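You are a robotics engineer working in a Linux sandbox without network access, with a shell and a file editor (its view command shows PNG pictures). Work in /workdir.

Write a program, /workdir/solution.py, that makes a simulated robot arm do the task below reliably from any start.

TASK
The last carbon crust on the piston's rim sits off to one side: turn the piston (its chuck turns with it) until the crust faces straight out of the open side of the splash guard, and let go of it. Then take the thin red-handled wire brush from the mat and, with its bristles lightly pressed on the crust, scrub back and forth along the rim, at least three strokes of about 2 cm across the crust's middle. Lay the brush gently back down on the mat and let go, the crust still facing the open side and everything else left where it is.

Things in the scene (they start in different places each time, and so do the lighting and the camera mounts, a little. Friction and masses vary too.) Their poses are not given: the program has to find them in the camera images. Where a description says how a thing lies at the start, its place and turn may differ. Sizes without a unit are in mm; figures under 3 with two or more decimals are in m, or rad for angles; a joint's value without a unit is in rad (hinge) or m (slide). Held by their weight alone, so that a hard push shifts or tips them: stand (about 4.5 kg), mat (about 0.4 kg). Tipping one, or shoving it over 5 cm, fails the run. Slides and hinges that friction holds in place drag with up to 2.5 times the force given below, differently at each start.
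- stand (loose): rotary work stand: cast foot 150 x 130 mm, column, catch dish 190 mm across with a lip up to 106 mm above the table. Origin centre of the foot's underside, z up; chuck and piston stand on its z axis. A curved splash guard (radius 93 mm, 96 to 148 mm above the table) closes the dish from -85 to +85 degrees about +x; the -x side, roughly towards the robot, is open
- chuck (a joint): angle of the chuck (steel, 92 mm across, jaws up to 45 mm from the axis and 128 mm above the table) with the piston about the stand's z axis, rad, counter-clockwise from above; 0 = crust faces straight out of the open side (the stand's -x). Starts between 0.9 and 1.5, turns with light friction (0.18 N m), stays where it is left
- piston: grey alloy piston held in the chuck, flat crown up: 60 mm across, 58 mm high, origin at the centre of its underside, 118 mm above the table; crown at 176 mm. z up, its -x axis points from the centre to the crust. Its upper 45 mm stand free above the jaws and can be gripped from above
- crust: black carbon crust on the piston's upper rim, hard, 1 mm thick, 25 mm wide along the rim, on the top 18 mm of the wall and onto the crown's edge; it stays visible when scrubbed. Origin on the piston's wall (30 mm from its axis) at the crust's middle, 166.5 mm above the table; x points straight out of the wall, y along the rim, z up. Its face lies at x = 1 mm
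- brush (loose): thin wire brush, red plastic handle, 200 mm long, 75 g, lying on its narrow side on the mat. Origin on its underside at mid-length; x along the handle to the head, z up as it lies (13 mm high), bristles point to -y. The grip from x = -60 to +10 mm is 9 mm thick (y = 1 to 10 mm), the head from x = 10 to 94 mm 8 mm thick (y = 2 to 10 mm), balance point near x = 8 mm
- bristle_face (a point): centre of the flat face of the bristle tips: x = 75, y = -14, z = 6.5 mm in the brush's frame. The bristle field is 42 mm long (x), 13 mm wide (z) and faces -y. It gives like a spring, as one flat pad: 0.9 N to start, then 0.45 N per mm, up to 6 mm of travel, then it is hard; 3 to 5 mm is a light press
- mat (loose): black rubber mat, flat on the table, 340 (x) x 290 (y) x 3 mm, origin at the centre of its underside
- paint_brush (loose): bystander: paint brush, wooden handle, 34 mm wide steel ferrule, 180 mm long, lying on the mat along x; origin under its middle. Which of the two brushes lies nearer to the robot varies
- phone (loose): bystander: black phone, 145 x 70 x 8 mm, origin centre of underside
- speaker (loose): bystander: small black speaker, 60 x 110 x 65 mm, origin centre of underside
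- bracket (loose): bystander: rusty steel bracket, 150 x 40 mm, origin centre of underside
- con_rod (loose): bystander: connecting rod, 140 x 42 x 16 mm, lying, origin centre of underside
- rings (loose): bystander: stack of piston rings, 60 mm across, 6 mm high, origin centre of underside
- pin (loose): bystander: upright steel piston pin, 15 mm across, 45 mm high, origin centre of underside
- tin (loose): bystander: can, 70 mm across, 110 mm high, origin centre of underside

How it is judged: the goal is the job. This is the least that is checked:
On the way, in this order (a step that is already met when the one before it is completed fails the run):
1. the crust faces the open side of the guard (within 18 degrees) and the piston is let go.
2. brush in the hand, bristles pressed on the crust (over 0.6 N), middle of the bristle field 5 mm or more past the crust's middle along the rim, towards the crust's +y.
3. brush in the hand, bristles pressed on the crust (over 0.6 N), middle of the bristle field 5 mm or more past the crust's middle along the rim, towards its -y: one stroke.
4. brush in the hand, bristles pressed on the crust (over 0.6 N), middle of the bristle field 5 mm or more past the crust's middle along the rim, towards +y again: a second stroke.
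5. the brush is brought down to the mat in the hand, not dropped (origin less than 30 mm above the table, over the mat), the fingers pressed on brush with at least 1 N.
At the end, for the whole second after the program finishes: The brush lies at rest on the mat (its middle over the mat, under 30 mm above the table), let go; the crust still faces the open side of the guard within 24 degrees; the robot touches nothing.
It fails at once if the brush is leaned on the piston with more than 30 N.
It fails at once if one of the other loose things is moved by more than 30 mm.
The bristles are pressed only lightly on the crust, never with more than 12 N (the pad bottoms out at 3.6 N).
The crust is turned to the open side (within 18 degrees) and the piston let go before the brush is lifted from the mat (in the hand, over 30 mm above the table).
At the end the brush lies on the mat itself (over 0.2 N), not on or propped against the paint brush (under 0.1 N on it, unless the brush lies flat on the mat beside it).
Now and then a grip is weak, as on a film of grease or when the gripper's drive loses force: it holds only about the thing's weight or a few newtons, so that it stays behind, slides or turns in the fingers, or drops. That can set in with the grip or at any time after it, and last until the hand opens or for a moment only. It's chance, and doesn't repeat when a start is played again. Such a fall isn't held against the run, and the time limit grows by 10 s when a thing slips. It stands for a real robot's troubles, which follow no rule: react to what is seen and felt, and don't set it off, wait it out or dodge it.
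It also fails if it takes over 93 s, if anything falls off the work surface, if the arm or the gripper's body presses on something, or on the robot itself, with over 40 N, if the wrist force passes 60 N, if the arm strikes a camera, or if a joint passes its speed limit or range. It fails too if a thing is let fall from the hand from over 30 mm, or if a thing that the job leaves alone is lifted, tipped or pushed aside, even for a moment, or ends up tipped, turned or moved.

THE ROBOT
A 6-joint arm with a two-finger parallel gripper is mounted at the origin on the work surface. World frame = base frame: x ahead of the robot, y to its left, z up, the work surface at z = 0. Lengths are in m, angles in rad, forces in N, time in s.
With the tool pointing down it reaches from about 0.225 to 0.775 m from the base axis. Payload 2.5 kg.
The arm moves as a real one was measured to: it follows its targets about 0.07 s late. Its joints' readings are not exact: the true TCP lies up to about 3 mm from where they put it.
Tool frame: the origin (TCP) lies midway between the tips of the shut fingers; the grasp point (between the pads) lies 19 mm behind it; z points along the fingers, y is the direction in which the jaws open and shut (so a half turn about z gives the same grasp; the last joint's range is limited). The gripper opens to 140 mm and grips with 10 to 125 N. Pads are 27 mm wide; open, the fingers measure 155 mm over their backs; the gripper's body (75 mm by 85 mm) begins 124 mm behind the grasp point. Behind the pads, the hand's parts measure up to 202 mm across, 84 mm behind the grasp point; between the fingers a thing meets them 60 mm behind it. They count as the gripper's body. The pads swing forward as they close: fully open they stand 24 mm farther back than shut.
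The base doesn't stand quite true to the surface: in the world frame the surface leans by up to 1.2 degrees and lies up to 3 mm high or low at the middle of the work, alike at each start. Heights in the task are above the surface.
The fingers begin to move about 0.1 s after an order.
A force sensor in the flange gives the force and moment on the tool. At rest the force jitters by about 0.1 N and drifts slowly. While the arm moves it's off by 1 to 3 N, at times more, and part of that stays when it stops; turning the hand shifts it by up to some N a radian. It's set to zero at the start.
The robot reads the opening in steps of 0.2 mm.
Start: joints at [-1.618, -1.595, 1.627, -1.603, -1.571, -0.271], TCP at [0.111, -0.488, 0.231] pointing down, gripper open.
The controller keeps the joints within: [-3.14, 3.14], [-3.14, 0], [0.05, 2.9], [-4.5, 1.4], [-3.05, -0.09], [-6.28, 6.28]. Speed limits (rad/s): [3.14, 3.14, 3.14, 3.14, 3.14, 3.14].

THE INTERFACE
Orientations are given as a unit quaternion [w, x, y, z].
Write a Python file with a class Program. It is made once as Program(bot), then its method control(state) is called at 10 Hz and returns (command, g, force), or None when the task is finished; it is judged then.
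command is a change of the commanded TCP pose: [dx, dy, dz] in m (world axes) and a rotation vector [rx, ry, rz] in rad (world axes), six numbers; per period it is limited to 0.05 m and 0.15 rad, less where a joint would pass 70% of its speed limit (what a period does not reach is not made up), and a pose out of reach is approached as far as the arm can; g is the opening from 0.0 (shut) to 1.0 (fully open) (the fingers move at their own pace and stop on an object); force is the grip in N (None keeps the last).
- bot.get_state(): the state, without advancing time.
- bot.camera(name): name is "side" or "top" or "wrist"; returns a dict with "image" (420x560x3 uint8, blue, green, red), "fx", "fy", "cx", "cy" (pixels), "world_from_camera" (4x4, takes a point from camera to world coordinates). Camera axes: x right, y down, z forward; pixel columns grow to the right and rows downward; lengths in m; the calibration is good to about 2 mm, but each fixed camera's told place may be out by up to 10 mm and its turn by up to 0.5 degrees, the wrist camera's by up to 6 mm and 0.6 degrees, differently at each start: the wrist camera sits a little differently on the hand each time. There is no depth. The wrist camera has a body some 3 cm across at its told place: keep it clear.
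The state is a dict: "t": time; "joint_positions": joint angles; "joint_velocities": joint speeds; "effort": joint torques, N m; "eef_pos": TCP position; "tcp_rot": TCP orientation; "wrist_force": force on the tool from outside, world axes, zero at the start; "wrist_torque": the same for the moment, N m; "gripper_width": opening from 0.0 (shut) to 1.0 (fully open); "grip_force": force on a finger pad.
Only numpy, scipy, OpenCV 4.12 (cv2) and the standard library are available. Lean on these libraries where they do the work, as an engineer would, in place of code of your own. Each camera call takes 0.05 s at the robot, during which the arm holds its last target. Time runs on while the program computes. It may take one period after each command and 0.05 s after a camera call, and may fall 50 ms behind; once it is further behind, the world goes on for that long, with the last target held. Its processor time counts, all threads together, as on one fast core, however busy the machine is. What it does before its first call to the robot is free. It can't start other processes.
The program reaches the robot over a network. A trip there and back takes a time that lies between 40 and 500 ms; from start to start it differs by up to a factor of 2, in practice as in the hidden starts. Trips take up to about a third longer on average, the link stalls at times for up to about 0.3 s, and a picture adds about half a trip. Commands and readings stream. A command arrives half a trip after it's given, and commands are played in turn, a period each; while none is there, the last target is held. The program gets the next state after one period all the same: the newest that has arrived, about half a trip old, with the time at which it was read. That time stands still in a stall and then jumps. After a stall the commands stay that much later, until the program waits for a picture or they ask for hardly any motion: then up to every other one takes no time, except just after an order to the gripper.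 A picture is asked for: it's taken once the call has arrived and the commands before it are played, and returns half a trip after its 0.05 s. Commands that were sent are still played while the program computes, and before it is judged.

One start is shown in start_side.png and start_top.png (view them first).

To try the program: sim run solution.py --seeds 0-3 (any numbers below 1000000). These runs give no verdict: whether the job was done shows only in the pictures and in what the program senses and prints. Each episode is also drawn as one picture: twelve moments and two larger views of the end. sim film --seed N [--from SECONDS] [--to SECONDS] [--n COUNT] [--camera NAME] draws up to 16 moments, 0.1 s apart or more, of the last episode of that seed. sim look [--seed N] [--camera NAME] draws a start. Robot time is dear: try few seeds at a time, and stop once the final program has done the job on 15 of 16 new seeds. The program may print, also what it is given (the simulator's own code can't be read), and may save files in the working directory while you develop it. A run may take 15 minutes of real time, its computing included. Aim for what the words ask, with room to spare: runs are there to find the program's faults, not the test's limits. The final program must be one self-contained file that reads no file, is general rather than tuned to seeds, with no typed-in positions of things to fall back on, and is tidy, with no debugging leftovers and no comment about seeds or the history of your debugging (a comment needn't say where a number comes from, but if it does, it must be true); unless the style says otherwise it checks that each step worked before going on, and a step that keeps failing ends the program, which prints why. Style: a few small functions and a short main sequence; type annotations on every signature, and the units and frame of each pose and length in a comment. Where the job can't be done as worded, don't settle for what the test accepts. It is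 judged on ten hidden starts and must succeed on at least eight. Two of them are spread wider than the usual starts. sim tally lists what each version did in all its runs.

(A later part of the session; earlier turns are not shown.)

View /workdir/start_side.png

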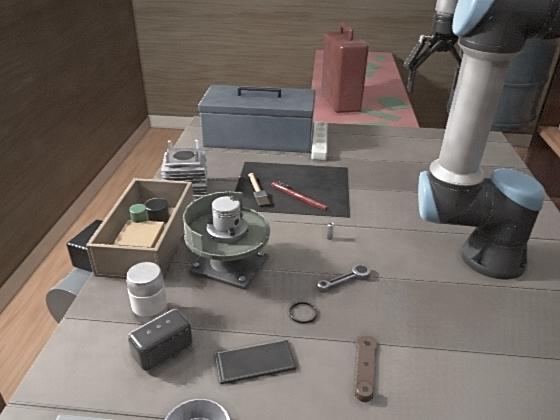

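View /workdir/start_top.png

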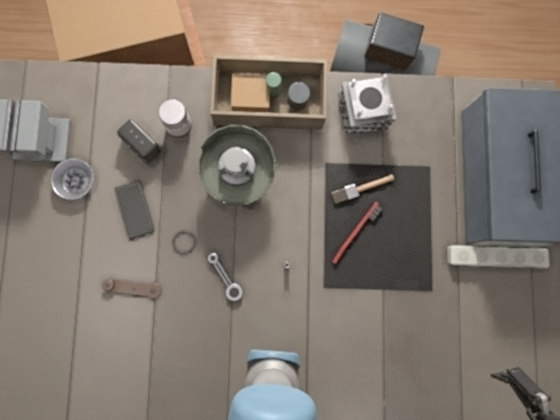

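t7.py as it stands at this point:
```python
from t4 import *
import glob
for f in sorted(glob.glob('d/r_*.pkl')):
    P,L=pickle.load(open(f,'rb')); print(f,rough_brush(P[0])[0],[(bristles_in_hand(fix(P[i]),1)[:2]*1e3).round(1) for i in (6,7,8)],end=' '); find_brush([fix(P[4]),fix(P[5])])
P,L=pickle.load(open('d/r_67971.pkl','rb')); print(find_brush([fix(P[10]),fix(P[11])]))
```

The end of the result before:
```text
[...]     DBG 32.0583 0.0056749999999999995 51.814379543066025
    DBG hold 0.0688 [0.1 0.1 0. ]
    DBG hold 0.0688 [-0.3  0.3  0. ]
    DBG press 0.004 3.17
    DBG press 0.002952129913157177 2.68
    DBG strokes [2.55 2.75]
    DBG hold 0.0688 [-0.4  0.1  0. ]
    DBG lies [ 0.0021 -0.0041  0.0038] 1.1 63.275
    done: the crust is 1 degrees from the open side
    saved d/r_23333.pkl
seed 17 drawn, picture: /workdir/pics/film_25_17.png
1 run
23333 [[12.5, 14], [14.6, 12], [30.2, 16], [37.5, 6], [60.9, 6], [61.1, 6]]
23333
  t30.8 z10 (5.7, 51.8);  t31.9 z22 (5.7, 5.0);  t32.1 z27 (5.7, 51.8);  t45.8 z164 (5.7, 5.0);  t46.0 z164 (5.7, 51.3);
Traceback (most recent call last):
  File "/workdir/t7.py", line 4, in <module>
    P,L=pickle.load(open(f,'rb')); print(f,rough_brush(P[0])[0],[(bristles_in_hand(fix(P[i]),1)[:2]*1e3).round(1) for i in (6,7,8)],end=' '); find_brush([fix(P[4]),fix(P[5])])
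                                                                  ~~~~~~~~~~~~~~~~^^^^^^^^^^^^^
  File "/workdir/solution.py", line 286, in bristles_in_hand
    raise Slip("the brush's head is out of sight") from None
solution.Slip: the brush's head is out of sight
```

```bash
cd /workdir; sed -i 's/for i in (6,7,8)/for i in (6,7)/' t7.py; python3 t7.py | cut -c1-14,110-250 | tail -22; python3 t7.py | tail -2; cp solution.py dbg_copy.txt; sed -i '/DBG/d' solution.py; awk 'length>120' solution.py; cat solution.py
```

```text
d/r_01836.pkl   0.0175] [ 0.422  -0.3331  0.016 ] [ 0.3598 -0.4131  0.0162] 0.20234816665864863 [-0.0006  0.0376  6.894   0.0484]
d/r_22496.pkl   0.0217] [ 0.4759 -0.2493  0.0186] [ 0.4398 -0.3437  0.0173] 0.20131030974277447 [ 0.012  -0.0075  5.632   0.0418]
d/r_23333.pkl   0.0205] [ 0.6108 -0.2549  0.0196] [ 0.6467 -0.3497  0.0213] 0.20324265532583766 [-0.0431  0.0658  7.9856 -0.0286]
d/r_23405.pkl   0.0131] [ 0.465  -0.2118  0.0149] [ 0.5601 -0.2454  0.0168] 0.2026597206725802 [7.3932 0.026  0.1035 0.1108]
d/r_42025.pkl   0.0095] [ 0.4461 -0.2959  0.0125] [ 0.528  -0.355   0.0138] 0.20302637602521084 [ 8.7312 -0.0334  0.0345  0.0082]
d/r_43706.pkl   0.0199] [ 0.4641 -0.3909  0.0175] [ 0.3633 -0.3997  0.0182] 0.20215471064169666 [6.7967 0.0323 0.0154 0.0359]
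d/r_45242.pkl   0.0204] [ 0.568  -0.2877  0.0193] [ 0.5642 -0.3887  0.0211] 0.2024046465956382 [ 7.1404  0.0261 -0.0588  0.3212]
d/r_45953.pkl   0.0185] [ 0.5145 -0.3067  0.0183] [ 0.5504 -0.4012  0.0187] 0.2022275652953297 [ 0.0977 -0.0446  6.9466  0.0563]
d/r_58769.pkl   0.0107] [ 0.4292 -0.2745  0.007 ] [ 0.4591 -0.3713  0.0086] 0.2026367004555003 [ 0.054  -0.0014  6.0269 -0.0221]
d/r_67971.pkl   0.0224] [ 0.522  -0.3886  0.0204] [ 0.4225 -0.4087  0.0192] 0.20234693081210847 [ 7.0751  0.0406 -0.0195  0.4261]
d/r_70999.pkl   0.0124] [ 0.4416 -0.3139  0.0081] [ 0.5142 -0.385   0.0102] 0.20299680253889635 [ 0.2017  0.0535  5.9746 -0.0054]
d/r_77440.pkl   0.0209] [ 0.5809 -0.2853  0.0176] [ 0.5514 -0.3822  0.0188] 0.2022696552683147 [ 0.0301  0.012   6.5091 -0.008 ]
d/r_79870.pkl 0.0202] [ 0.456  -0.28    0.0166] [ 0.4338 -0.3794  0.0166] 0.20280790001031015 [0.1011 0.013  7.4753 0.0489]
d/r_85705.pkl   0.0192] [ 0.4615 -0.2724  0.0178] [ 0.4351 -0.3704  0.0151] 0.2019877225209308 [0.0418 0.0097 6.3169 0.0013]
d/r_91760.pkl   0.0181] [ 0.5566 -0.2632  0.0179] [ 0.4831 -0.3323  0.0168] 0.20146439269960562 [6.3481 0.0352 0.0661 0.1918]
d/r_94878.pkl   0.0154] [ 0.5454 -0.2464  0.0135] [ 0.4961 -0.3346  0.0157] 0.2022154987173514 [0.0087 0.0034 7.2949 0.2637]
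d/r_98433.pkl   0.0173] [ 0.6174 -0.3083  0.014 ] [ 0.6142 -0.4099  0.017 ] 0.20342153808446292 [0.0139 0.0128 7.6125 0.0489]
DBG brush [ 0.1.7144  1.067   0.0908 -0.1664]
Brush(grasp=ar
DBG brush [ 0.5124 -0.0767  0.0198] [ 0.5086 -0.1589  0.0731] [ 0.5059 -0.2115  0.1754] 0.2059554179841969 [ 1.7144  1.067   0.0908 -0.1664]
Brush(grasp=array([ 0.5084, -0.1628,  0.0777]), axis=array([-0.0315, -0.6546,  0.7553]), side=1)
"""Turn a piston's crust to the guard's open side, scrub it with the wire brush, lay the brush back.

Units are m, rad, N and s. Points, directions and forces are in the world (base) frame unless a
comment names another frame; a heading is counter-clockwise from world +x, seen from above.
"""
from collections.abc import Generator
from contextlib import suppress
from typing import Any, NamedTuple

import cv2
import numpy as np
from scipy.ndimage import binary_fill_holes, gaussian_filter1d, uniform_filter1d
from scipy.spatial.transform import Rotation

Array = np.ndarray
Picture = dict[str, Any]
Command = tuple[Array, float, float]
Steps = Generator[Command, None, Any]

UP = np.array([0.0, 0.0, 1.0])
TRIES = 5

# Robot.
PERIOD = 0.1                                    # s
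TURN_RATE = 0.93                                # rad/s, mean over a move
TRAVEL_Z = 0.215                                # m, world height of the TCP that clears everything
FULL_OPENING = 0.140                            # m between the pads
BRUSH_OPENING, PISTON_OPENING = 0.030, 0.085    # m between the pads, before and after a grasp
GRIP = 50.0                                     # N
TOUCH_FORCE, TOUCH_TORQUE = 2.0, 0.15           # N, N m: together they mean contact
SENSOR_LEVER = 0.315                            # m along tool z from the force sensor to the held brush

# Stand: radii in m from its axis, heights in m above the table.
PISTON_R, CRUST_R, GUARD_R, DISH_R = 0.030, 0.031, 0.093, 0.095
CROWN_Z, CRUST_Z, GUARD_Z, LIP_Z = 0.176, 0.1665, 0.148, 0.106
GUARD_DEGREES = 170
FACING_TOLERANCE = np.radians(6)

# Brush.
BRUSH_LENGTH, BRUSH_HEIGHT = 0.200, 0.013       # m
GRASP_X, BRISTLE_X = 0.006, 0.075               # m along the handle from mid-length towards the head
BRISTLE_REACH = 0.0195                          # m from the handle's mid-plane to the bristle tips
BRISTLE_PRELOAD, BRISTLE_STIFFNESS = 0.9, 450   # N, N/m
TIP_CLEARANCE = 0.002                           # m the fingertips are raised off the mat before they close
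HELD_Z = -0.005                                 # m, tool z of the held handle's centre line
HOLD_TOLERANCE = 0.0028                         # m the head may shift in the hand
STRIPED = 1.5                                   # least bristle score of a brush on its narrow side

# Scrubbing.
STANDOFF, PRESS = 0.012, 0.004                  # m of gap before the press, m of bristle travel in it
HALF_STROKE, STROKES = 0.011, 4                 # m along the rim to either side, count
HARD_PRESS = 6.0                                # N


class Failure(Exception):
    """A step did not work and the job cannot go on."""


class Slip(Exception):
    """The brush has to be gripped anew."""


class Brush(NamedTuple):
    """How the brush lies."""
    grasp: Array        # m, world: the point on the handle's centre line to grip
    axis: Array         # world unit vector from the tail to the head
    side: int           # bristles to the right (+1) or left (-1) of the axis, seen from above; 0: up or down


class Hold(NamedTuple):
    """How the brush sits in the hand when gripped; tool x points to its head."""
    side: int           # sign of the bristles' direction along tool y
    face: Array         # m, tool frame: centre of the bristle face
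    width: float        # m: the fingers' opening


class Pose(NamedTuple):
    """A place and a heading."""
    position: Array     # m, world
    heading: float      # rad


# ---------------------------------------------------------------- geometry

def unit(heading: float | Array) -> Array:
    """Level world unit vector(s) of the heading(s)."""
    return np.stack([np.cos(heading), np.sin(heading), np.zeros_like(heading)], axis=-1)


def heading_of(vector: Array) -> float:
    """Heading (rad) of a world vector."""
    return float(np.arctan2(vector[1], vector[0]))


def wrap(angle: float, near: float = 0.0) -> float:
    """The same angle (rad) within half a turn of `near`."""
    return (angle - near + np.pi) % (2 * np.pi) - np.pi + near


def at_height(point: Array, z: float) -> Array:
    """The world point (m) moved to world height z (m)."""
    return np.array([point[0], point[1], z])


def is_above(point: Array, place: Array) -> bool:
    """Whether two world points (m) are within 3 cm of each other, seen from above."""
    return bool(np.linalg.norm((point - place)[:2]) < 0.03)


def sample(picture: Picture, layer: Array, points: Array) -> Array:
    """Values of an image layer at a 2-D grid of world points (m)."""
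    pose = picture["world_from_camera"]
    local = (points - pose[:3, 3]) @ pose[:3, :3]
    pixels = local[..., :2] / local[..., 2:] * [picture["fx"], picture["fy"]] + [picture["cx"], picture["cy"]]
    return cv2.remap(layer.astype(np.float32), pixels.astype(np.float32), None, cv2.INTER_LINEAR)


def eye(picture: Picture) -> Array:
    """The camera's place (m, world)."""
    return picture["world_from_camera"][:3, 3]


def ray(picture: Picture, pixel: Array) -> Array:
    """World direction of the line of sight through a pixel (column, row)."""
    local = [(pixel[0] - picture["cx"]) / picture["fx"], (pixel[1] - picture["cy"]) / picture["fy"], 1.0]
    return picture["world_from_camera"][:3, :3] @ local


def on_level(picture: Picture, direction: Array, z: float) -> Array:
    """Where (m, world) lines of sight meet the level plane at world height z (m)."""
    return eye(picture) + direction * (z - eye(picture)[2]) / direction[..., 2:]


def triangulate(pictures: list[Picture], pixels: list[Array]) -> Array:
    """The world point (m) seen at one pixel in each of two pictures."""
    first, second = map(ray, pictures, pixels)
    depths = np.linalg.lstsq(np.c_[first, -second], eye(pictures[1]) - eye(pictures[0]), rcond=None)[0]
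    return (eye(pictures[0]) + depths[0] * first + eye(pictures[1]) + depths[1] * second) / 2


# ---------------------------------------------------------------- seeing the stand

def grey(picture: Picture) -> Array:
    """Brightness layer."""
    return cv2.cvtColor(picture["image"], cv2.COLOR_BGR2GRAY)


def lab(picture: Picture) -> Array:
    """Lightly smoothed CIE L*a*b* image."""
    return cv2.cvtColor(cv2.GaussianBlur(picture["image"].astype(np.float32) / 255, (0, 0), 0.7), cv2.COLOR_BGR2LAB)


def greenness(picture: Picture) -> Array:
    """How much greener (in a* units) each pixel is than most of the picture."""
    a = lab(picture)[..., 1]
    return np.median(a) - a


def find_dish(picture: Picture) -> Array:
    """Rough centre (m, world) of the green ring that the dish shows from above."""
    cell = 0.004                                # m, of a level grid over the arm's reach
    x, y = np.meshgrid(np.arange(0.1, 0.9, cell), np.arange(-0.7, 0.7, cell))
    grid = np.dstack([x, y, np.full_like(x, LIP_Z)])
    radius = np.hypot(*np.mgrid[-25:26, -25:26]) * cell
    ring = ((radius > 0.05) & (radius < DISH_R)).astype(np.float32)
    score = cv2.filter2D(sample(picture, greenness(picture).clip(0, 6), grid), -1, ring / ring.sum())
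    if score.max() < 1.5:
        raise Failure("the stand's dish is not in sight")
    return grid[np.unravel_index(score.argmax(), score.shape)]


def find_crown(picture: Picture) -> Array:
    """Centre (m, world) of the crown, from its far edge against the dish: first by colour, then by brightness."""
    centre = at_height(find_dish(picture), CROWN_Z)
    spokes = unit(heading_of(centre - eye(picture)) + np.linspace(-1.3, 1.3, 60))
    offsets = np.mgrid[-15:16, -15:16, 0:1].reshape(3, -1).T
    for layer, cell, margin in ((lab(picture)[..., 1], 0.0015, 0.002), (grey(picture), 0.00015, 0.001)):
        candidates = centre + cell * offsets    # cell: m of search step; margin: m to either side of the edge
        inside, outside = (sample(picture, layer, candidates[:, None] + radius * spokes)
                           for radius in (PISTON_R - margin, PISTON_R + margin))
        contrast = np.sqrt(np.maximum(inside - outside, 0)).mean(axis=1)
        centre = candidates[contrast.argmax()]
    if contrast.max() < 2.5:
        raise Failure("the piston's crown is not in sight")
    return centre


def find_crust(picture: Picture, crown: Array) -> float:
    """Heading from the crown's centre (m, world) to the middle of the dark patch on its edge."""
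    angles = np.radians(np.arange(360))
    band = crown + unit(angles)[:, None] * np.linspace(0.022, 0.027, 6)[:, None]
    shade = sample(picture, grey(picture), band).mean(axis=1)
    smooth = uniform_filter1d(shade, 35, mode="wrap")
    if smooth.min() > 0.87 * np.median(shade):
        raise Failure("the crust is not in sight")
    dark = (shade < (smooth.min() + np.median(shade)) / 2) & (np.cos(angles - angles[smooth.argmin()]) > 0.75)
    return heading_of(unit(angles[dark]).sum(axis=0))


def find_open_side(pictures: list[Picture], crowns: list[Array]) -> float:
    """Heading of the open side, from where the guard shows beyond the dish's lip; crowns in m, world."""
    angles = np.radians(np.arange(360))
    votes = np.zeros(360)
    for picture, crown in zip(pictures, crowns):
        wall = at_height(crown, GUARD_Z - 0.008) + (GUARD_R - 0.002) * unit(angles)
        layer = greenness(picture)
        rings = np.array([crown + PISTON_R / 2 * unit(angles), at_height(crown, LIP_Z) + 0.8 * DISH_R * unit(angles)])
        metal, paint = np.median(sample(picture, layer, rings), axis=1)
        covered = sample(picture, binary_fill_holes(layer > metal + 0.35 * (paint - metal)), wall[None])[0] > 0.5
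        behind = on_level(picture, wall - eye(picture), LIP_Z) - at_height(crown, LIP_Z)
        votes += np.where(covered, np.linalg.norm(behind, axis=1) > DISH_R + 0.004, -1.0)
    score = gaussian_filter1d(uniform_filter1d(votes, GUARD_DEGREES, mode="wrap"), 2, mode="wrap")
    if score.max() < 0.3:
        raise Failure("the splash guard is not in sight")
    return wrap(angles[score.argmax()] + np.pi, np.pi)


# ---------------------------------------------------------------- seeing the brush

def red(picture: Picture) -> Array:
    """Mask of the handle's red plastic."""
    _, a, b = cv2.split(lab(picture))
    redness = np.where(a > 1.1 * b, a, 0)
    return redness > np.clip(0.45 * redness.max(), 9, 16)


def handle_pixels(picture: Picture) -> Array:
    """Pixels (column, row) of one end, the middle and the other end of the largest red streak."""
    mask = red(picture)
    _, labels = cv2.connectedComponents(cv2.dilate(mask.astype(np.uint8), np.ones((11, 11))))   # bridges gaps
    areas = np.bincount(labels[mask], minlength=1)
    if areas.max() < 40:
        raise Failure("the wire brush is not in sight")
    pixels = np.argwhere(mask & (labels == areas.argmax()))[:, ::-1].astype(float)
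    mean, axes = cv2.PCACompute(pixels, None)
    along, across = axes @ (pixels - mean).T
    marks = [(station, across[np.argsort(np.abs(along - station))[:len(along) // 12]].mean())
             for station in np.linspace(along.min(), along.max(), 3)]
    return mean + marks @ axes


def bristle_score(picture: Picture, middle: Array, axis: Array, side: int) -> float:
    """How much more striped than its surroundings the place is where this pose puts the bristles."""
    outward = side * np.cross(axis, UP)
    along = np.arange(0.010, 0.094, 0.0005)     # m from the handle's middle (m, world)
    strip = middle + 0.004 * UP + along[:, None] * axis + np.linspace(0.008, 0.016, 9)[:, None, None] * outward
    stripes = np.abs(np.gradient(sample(picture, grey(picture), strip).mean(axis=0)))
    return float(stripes[along > 0.052].mean() - stripes[along < 0.048].mean())


def find_brush(pictures: list[Picture]) -> Brush:
    """The brush's pose from two wrist pictures that show it lying across the image."""
    marks = [sorted(handle_pixels(picture), key=lambda pixel: pixel[0]) for picture in pictures]
    one, middle, other = (triangulate(pictures, list(pair)) for pair in zip(*marks))
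    length = np.linalg.norm(other - one)
    if not 0.7 < length / BRUSH_LENGTH < 1.1:
        raise Failure("the wire brush is not in full sight")
    poses = [(sign * (other - one) / length, side) for sign in (1, -1) for side in (1, -1)]
    scores = [np.mean([bristle_score(picture, middle, *pose) for picture in pictures]) for pose in poses]
    axis, side = poses[np.argmax(scores)]
    on_narrow_side = max(scores) > STRIPED and length > 0.9 * BRUSH_LENGTH
    return Brush(middle + GRASP_X * axis, axis, side if on_narrow_side else 0)


def rough_brush(picture: Picture) -> Pose:
< truncated lines 287-399 >
...   yield from self.settle()
        return self.look()

    def set_fingers(self, opening: float) -> Steps:
        """Order an opening (m) and wait until the fingers reach it or clamp something."""
        self.opening = opening
        for _ in range(15):
            yield self.nudge()
            if abs(self.width() - opening) < 0.001 or (opening == 0.0 and self.state["grip_force"] > 0.8 * GRIP):
                return

    def touch_down(self, lowest: float, lead: float = 0.0016) -> Steps:
        """Creep down to world height `lowest` (m); return the height (m) where something pushed back, or None.

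        The target runs at most `lead` (m) ahead of the TCP, which bounds the force whatever the link's lag.
        """
        free_force, free_torque = yield from self.feel()
        passed, when = self.state["eef_pos"][2], self.state["t"]    # m, s: the last clear progress
        while (height := self.state["eef_pos"][2]) > lowest + 0.0004:
            if height < passed - 0.0004:
                passed, when = height, self.state["t"]
            push = self.state["wrist_force"][2] - free_force[2]
            twisted = np.linalg.norm(self.state["wrist_torque"] - free_torque) > TOUCH_TORQUE
            if push > (TOUCH_FORCE if twisted else 3 * TOUCH_FORCE) or self.state["t"] > when + 1.3:
                yield self.nudge((height - self.position[2]) * UP)
                return height
            free_force[2] += 0.1 * push                     # follows the sensor's drift
            yield self.nudge(-UP * np.clip(self.position[2] - max(lowest, height - lead), 0.0, lead / 3))
        return None


# ---------------------------------------------------------------- turning the piston

def touch_crown(arm: Arm, crown: Array, yaw: float) -> Steps:
    """Return the world height (m) at which the fingertips meet the crown seen at `crown` (m, world)."""
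    arm.opening = 0.010
    yield from arm.move(crown + 0.012 * UP, yaw)
    yield from arm.set_fingers(arm.opening)
    height = yield from arm.touch_down(crown[2] - 0.015)
    if height is None:
        raise Failure("the fingertips do not meet the crown where it was seen")
    yield from arm.move(at_height(crown, height + 0.008))
    return height


def view_stand(arm: Arm, dish: Array) -> Steps:
    """From above the dish (m, world), take two views half a turn apart that agree with each other.

    Returns the pictures, the crown's centre (m, world) in each, and the crust's and the open side's headings.
    """
    for degrees in ((-90, 90), (130, -50), (-130, 50)):
        pictures = []
        for yaw in np.radians(degrees):
            pictures.append((yield from arm.view_from(at_height(dish, TRAVEL_Z), yaw)))
        try:
            crowns = [find_crown(picture) for picture in pictures]
            first, second = map(find_crust, pictures, crowns)
            if abs(wrap(first - second)) > 2 * FACING_TOLERANCE or not is_above(*crowns):
                raise Failure("the two views of the piston disagree")
            return pictures, crowns, (first + wrap(second, first)) / 2, find_open_side(pictures, crowns)
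        except Failure as failure:
            print(f"looking again: {failure}")
    raise Failure("the piston and the guard cannot be made out")


def survey_stand(arm: Arm, dish: Array) -> Steps:
    """Measure the stand near `dish` (m, world): the crown's centre (m, world), the crust's and open side's headings.

    The two opposite views cancel, and so measure, the error in the wrist camera's place.
    """
    pictures, crowns, crust, open_side = yield from view_stand(arm, dish)
    tool_from_world = arm.rotation().inv()
    height = yield from touch_crown(arm, np.mean(crowns, axis=0), wrap(crust + np.pi))
    first, second = (on_level(picture, crown - eye(picture), height) for picture, crown in zip(pictures, crowns))
    arm.camera_shift = tool_from_world.apply((first - second) / 2)
    return (first + second) / 2, crust, open_side


def twist_piston(arm: Arm, crown: Array, crust: float, angle: float) -> Steps:
    """Grip the piston (crown in m, world) on both sides of the crust, turn it by `angle` (rad) and let go."""
    arm.opening = PISTON_OPENING
    yield from arm.move(crown + 0.008 * UP, wrap(crust + np.pi))
    yield from arm.set_fingers(PISTON_OPENING)
    yield from arm.move(crown - 0.024 * UP)
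    yield from arm.settle()
    yield from arm.set_fingers(0.0)
    yield from arm.move(arm.position, arm.yaw + angle)
    yield from arm.settle()
    yield from arm.set_fingers(PISTON_OPENING)


def turn_crust(arm: Arm, crown: Array, crust: float, open_side: float) -> Steps:
    """Turn the crust to the open side and return its heading as seen afterwards; crown in m, world."""
    for _ in range(TRIES):
        yield from twist_piston(arm, crown, crust, wrap(open_side - crust))
        crust = find_crust((yield from arm.view_from(at_height(crown, TRAVEL_Z))), crown)
        if abs(wrap(open_side - crust)) < FACING_TOLERANCE:
            return crust
    raise Failure("the piston does not turn to the open side")


# ---------------------------------------------------------------- handling the brush

def survey_brush(arm: Arm, rough: Pose) -> Steps:
    """Look at the brush from both sides of its rough world pose and return how it lies."""
    arm.opening = FULL_OPENING
    above, yaw = at_height(rough.position, TRAVEL_Z), rough.heading % np.pi - np.pi / 2
    pictures = []
    for setback in (0.115, 0.015):              # m from the TCP forward to the brush
        pictures.append((yield from arm.view_from(above - setback * unit(yaw), yaw)))
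    return find_brush(pictures)


def check_clearance(brush: Brush, crown: Array) -> None:
    """Raise Failure if the dish around the crown (m, world) is in the hand's way down to the brush."""
    hand = brush.grasp + np.outer([-0.06, 0.0, 0.06], np.cross(brush.axis, UP))     # m, world: its linkage
    if brush.grasp[2] < LIP_Z / 2 and np.linalg.norm((hand - crown)[:, :2], axis=1).min() < DISH_R + 0.015:
        raise Failure("the brush lies too close under the dish to be reached")


def straddle_brush(arm: Arm, rough: Pose, crown: Array) -> Steps:
    """Put the fingers around the balance point of the brush and return the bristles' side; all in m, world."""
    brush = yield from survey_brush(arm, rough)
    check_clearance(brush, crown)
    dip = -np.arcsin(brush.axis[2]) if abs(brush.axis[2]) > 0.05 else 0.0
    arm.opening = BRUSH_OPENING
    yield from arm.move(at_height(brush.grasp, TRAVEL_Z), wrap(heading_of(brush.axis), arm.yaw), dip)
    yield from arm.move(brush.grasp + 0.004 * UP)
    height = yield from arm.touch_down(brush.grasp[2] - 0.017)
    if height is not None:
        yield from arm.move(at_height(brush.grasp, height + TIP_CLEARANCE))
    return brush.side


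def straddle_again(arm: Arm, home: Pose, side: int) -> Steps:
    """If the brush still lies in line under the hand at `home` (world TCP pose), straddle it; return whether."""
    if not is_above(arm.position, home.position):
        return False
    yield from arm.set_fingers(BRUSH_OPENING)
    picture, axis = arm.look(), unit(arm.yaw)
    try:
        handle = handle_ahead(picture, HELD_Z + arm.position[2] - home.position[2])
    except Failure:
        return False
    middle = at_height(arm.position, home.position[2]) + (handle[0, 0] - BRUSH_LENGTH / 2) * axis
    if (np.abs(handle[:, 1]).max() > 0.004 or not is_above(middle, home.position)
            or bristle_score(picture, middle - HELD_Z * UP, axis, side) < STRIPED):
        return False
    yield from arm.move(middle + GRASP_X * axis, speed=0.04)
    yield from arm.settle()
    return True


def grip_brush(arm: Arm, side: int) -> Steps:
    """Close the fingers on the straddled handle, lift it a little, check that it came along and return the hold."""
    yield from arm.set_fingers(0.0)
    face = bristles_in_hand(arm.look(), side)
    arm.weakest_grip = GRIP
    yield arm.nudge()
    hold = Hold(side, face, arm.width())
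    check_grip(arm, hold)
    check_head(hold, (yield from arm.view_from(arm.position + 0.018 * UP)))
    check_grip(arm, hold)
    return hold


def check_grip(arm: Arm, hold: Hold) -> None:
    """Raise Slip unless the fingers have clamped the handle firmly all along."""
    if not arm.has_brush():
        raise Slip("the brush is not in the hand")
    if arm.weakest_grip < GRIP / 2:
        raise Slip("the grip went weak")
    if abs(arm.width() - hold.width) > 0.0005:
        raise Slip("the brush has slid between the pads")


def check_head(hold: Hold, picture: Picture) -> None:
    """Raise Slip unless a wrist picture shows the brush's head where it was when gripped."""
    if np.linalg.norm(bristles_in_hand(picture, hold.side) - hold.face) > HOLD_TOLERANCE:
        raise Slip("the brush has shifted in the fingers")


def lay_down(arm: Arm, home: Pose) -> Steps:
    """Lower the brush at `home` (world TCP pose) and let go; return False if it is lost before that."""
    if arm.has_brush() and not is_above(arm.position, home.position):
        yield from arm.rise()
        yield from arm.move(at_height(home.position, TRAVEL_Z), home.heading, 0.0)
    if arm.has_brush() and arm.position[2] > home.position[2] + 0.05:
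        yield from arm.move(home.position + 0.05 * UP)
    if not arm.has_brush():
        return False
    yield from arm.move(home.position + BRUSH_HEIGHT * UP, speed=0.05)
    yield from arm.touch_down(home.position[2], lead=0.0013)
    yield from arm.set_fingers(BRUSH_OPENING)
    return True


def seek_brush(arm: Arm) -> Steps:
    """Withdraw the empty hand and return the brush's rough world pose."""
    yield from arm.set_fingers(BRUSH_OPENING)
    yield from arm.rise()
    arm.opening = FULL_OPENING
    yield from arm.move(arm.position, pitch=0.0)
    yield from arm.set_fingers(FULL_OPENING)
    with suppress(Failure):
        return rough_brush(arm.look())
    yield from arm.move(arm.parking)
    return rough_brush(arm.bot.camera("top"))


# ---------------------------------------------------------------- scrubbing

def bristle_force(torque: Array, outward: Array) -> float:
    """Push (N) on the bristles along `outward`, from the change in wrist torque (N m), the steadier reading."""
    return float(torque @ np.cross(outward, UP)) / SENSOR_LEVER


def press_bristles(arm: Arm, touching: Array, outward: Array, free_torque: Array) -> Steps:
    """Press lightly, going in from the TCP place (m, world) at which the bristles should just touch."""
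    depth = PRESS
    for _ in range(3):
        yield from arm.move(touching - depth * outward, speed=0.015)
        force = bristle_force((yield from arm.feel())[1] - free_torque, outward)
        missing = PRESS - (force - BRISTLE_PRELOAD) / BRISTLE_STIFFNESS
        if abs(missing) < 0.0008:
            return
        depth += np.clip(missing, -0.002, 0.002)
    raise Slip("the bristles do not bear lightly on the crust")


def stroke_rim(arm: Arm, outward: Array, free_torque: Array) -> Steps:
    """Stroke to and fro about the present place for as long as the bristles stay lightly pressed."""
    middle = arm.position
    for stroke in range(STROKES + 1):
        for command in arm.move(middle + (-1) ** stroke * HALF_STROKE * unit(arm.yaw), speed=0.03):
            yield command
            if not BRISTLE_PRELOAD < bristle_force(arm.state["wrist_torque"] - free_torque, outward) < HARD_PRESS:
                raise Slip("the bristles lost their light press on the crust")
    yield from arm.settle()


def scrub(arm: Arm, hold: Hold, crown: Array, crust: float) -> Steps:
    """Carry the brush to the crust (crown in m, world), scrub, back off and return a wrist picture taken then."""
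    outward, yaw = unit(crust), wrap(crust - hold.side * np.pi / 2)
    face = [hold.face[0], hold.side * BRISTLE_REACH, HELD_Z]    # m, tool frame; the pads centre the handle
    target = crown + CRUST_R * outward + (CRUST_Z - CROWN_Z) * UP
    touching = target - Rotation.from_euler("xz", [np.pi, yaw]).apply(face)     # m, world: the TCP
    clear = touching + STANDOFF * outward
    yield from arm.rise()
    check_grip(arm, hold)
    yield from arm.move(at_height(clear, TRAVEL_Z), yaw, 0.0)
    check_grip(arm, hold)
    check_head(hold, (yield from arm.view_from(clear)))
    _, free_torque = yield from arm.feel()
    check_grip(arm, hold)
    try:
        yield from press_bristles(arm, touching, outward, free_torque)
        yield from stroke_rim(arm, outward, free_torque)
    except Slip:
        yield from arm.move(clear)
        raise
    picture = yield from arm.view_from(clear)
    check_head(hold, picture)
    return picture


# ---------------------------------------------------------------- the job

def use_brush(arm: Arm, rough: Pose, crown: Array, crust: float) -> Steps:
    """Fetch the brush from its rough world pose, scrub and lay it back, gripping anew after a slip.

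    Returns the wrist picture of the crown (m, world) taken after the scrub.
    """
    side = yield from straddle_brush(arm, rough, crown)
    home, scrubbed = Pose(arm.position, arm.yaw), None
    for _ in range(TRIES):
        try:
            hold = yield from grip_brush(arm, side)
            scrubbed = scrubbed or (yield from scrub(arm, hold, crown, crust))
        except Slip as slip:
            print(f"gripping again: {slip}")
        laid = yield from lay_down(arm, home)
        if not scrubbed and (yield from straddle_again(arm, home, side)):
            continue
        rough = yield from seek_brush(arm)
        if scrubbed and laid and is_above(rough.position, home.position):
            return scrubbed
        side = yield from straddle_brush(arm, rough, crown)
        if side == 0 and not scrubbed:
            yield from arm.rise()
            raise Failure("the brush fell with its bristles up or down and cannot be gripped for scrubbing")
    raise Failure("the brush keeps slipping")


def job(arm: Arm) -> Steps:
    """The main sequence."""
    top = arm.bot.camera("top")
    dish, brush = find_dish(top), rough_brush(top)
    crown, crust, open_side = yield from survey_stand(arm, dish)
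    crust = yield from turn_crust(arm, crown, crust, open_side)
    crust = find_crust((yield from use_brush(arm, brush, crown, crust)), crown)
    if abs(wrap(crust - open_side)) > 2 * FACING_TOLERANCE:
        raise Failure("the scrubbing turned the crust away from the open side")
    print(f"done: the crust is {np.degrees(abs(wrap(crust - open_side))):.0f} degrees from the open side")


class Program:
    """Plays the job one command per control period."""

    def __init__(self, bot: Any) -> None:
        self.arm = Arm(bot)
        self.steps = job(self.arm)

    def control(self, state: dict[str, Any]) -> Command | None:
        self.arm.sense(state)
        try:
            return next(self.steps, None)
        except Failure as failure:
            print(f"stopped: {failure}")
            return None
```

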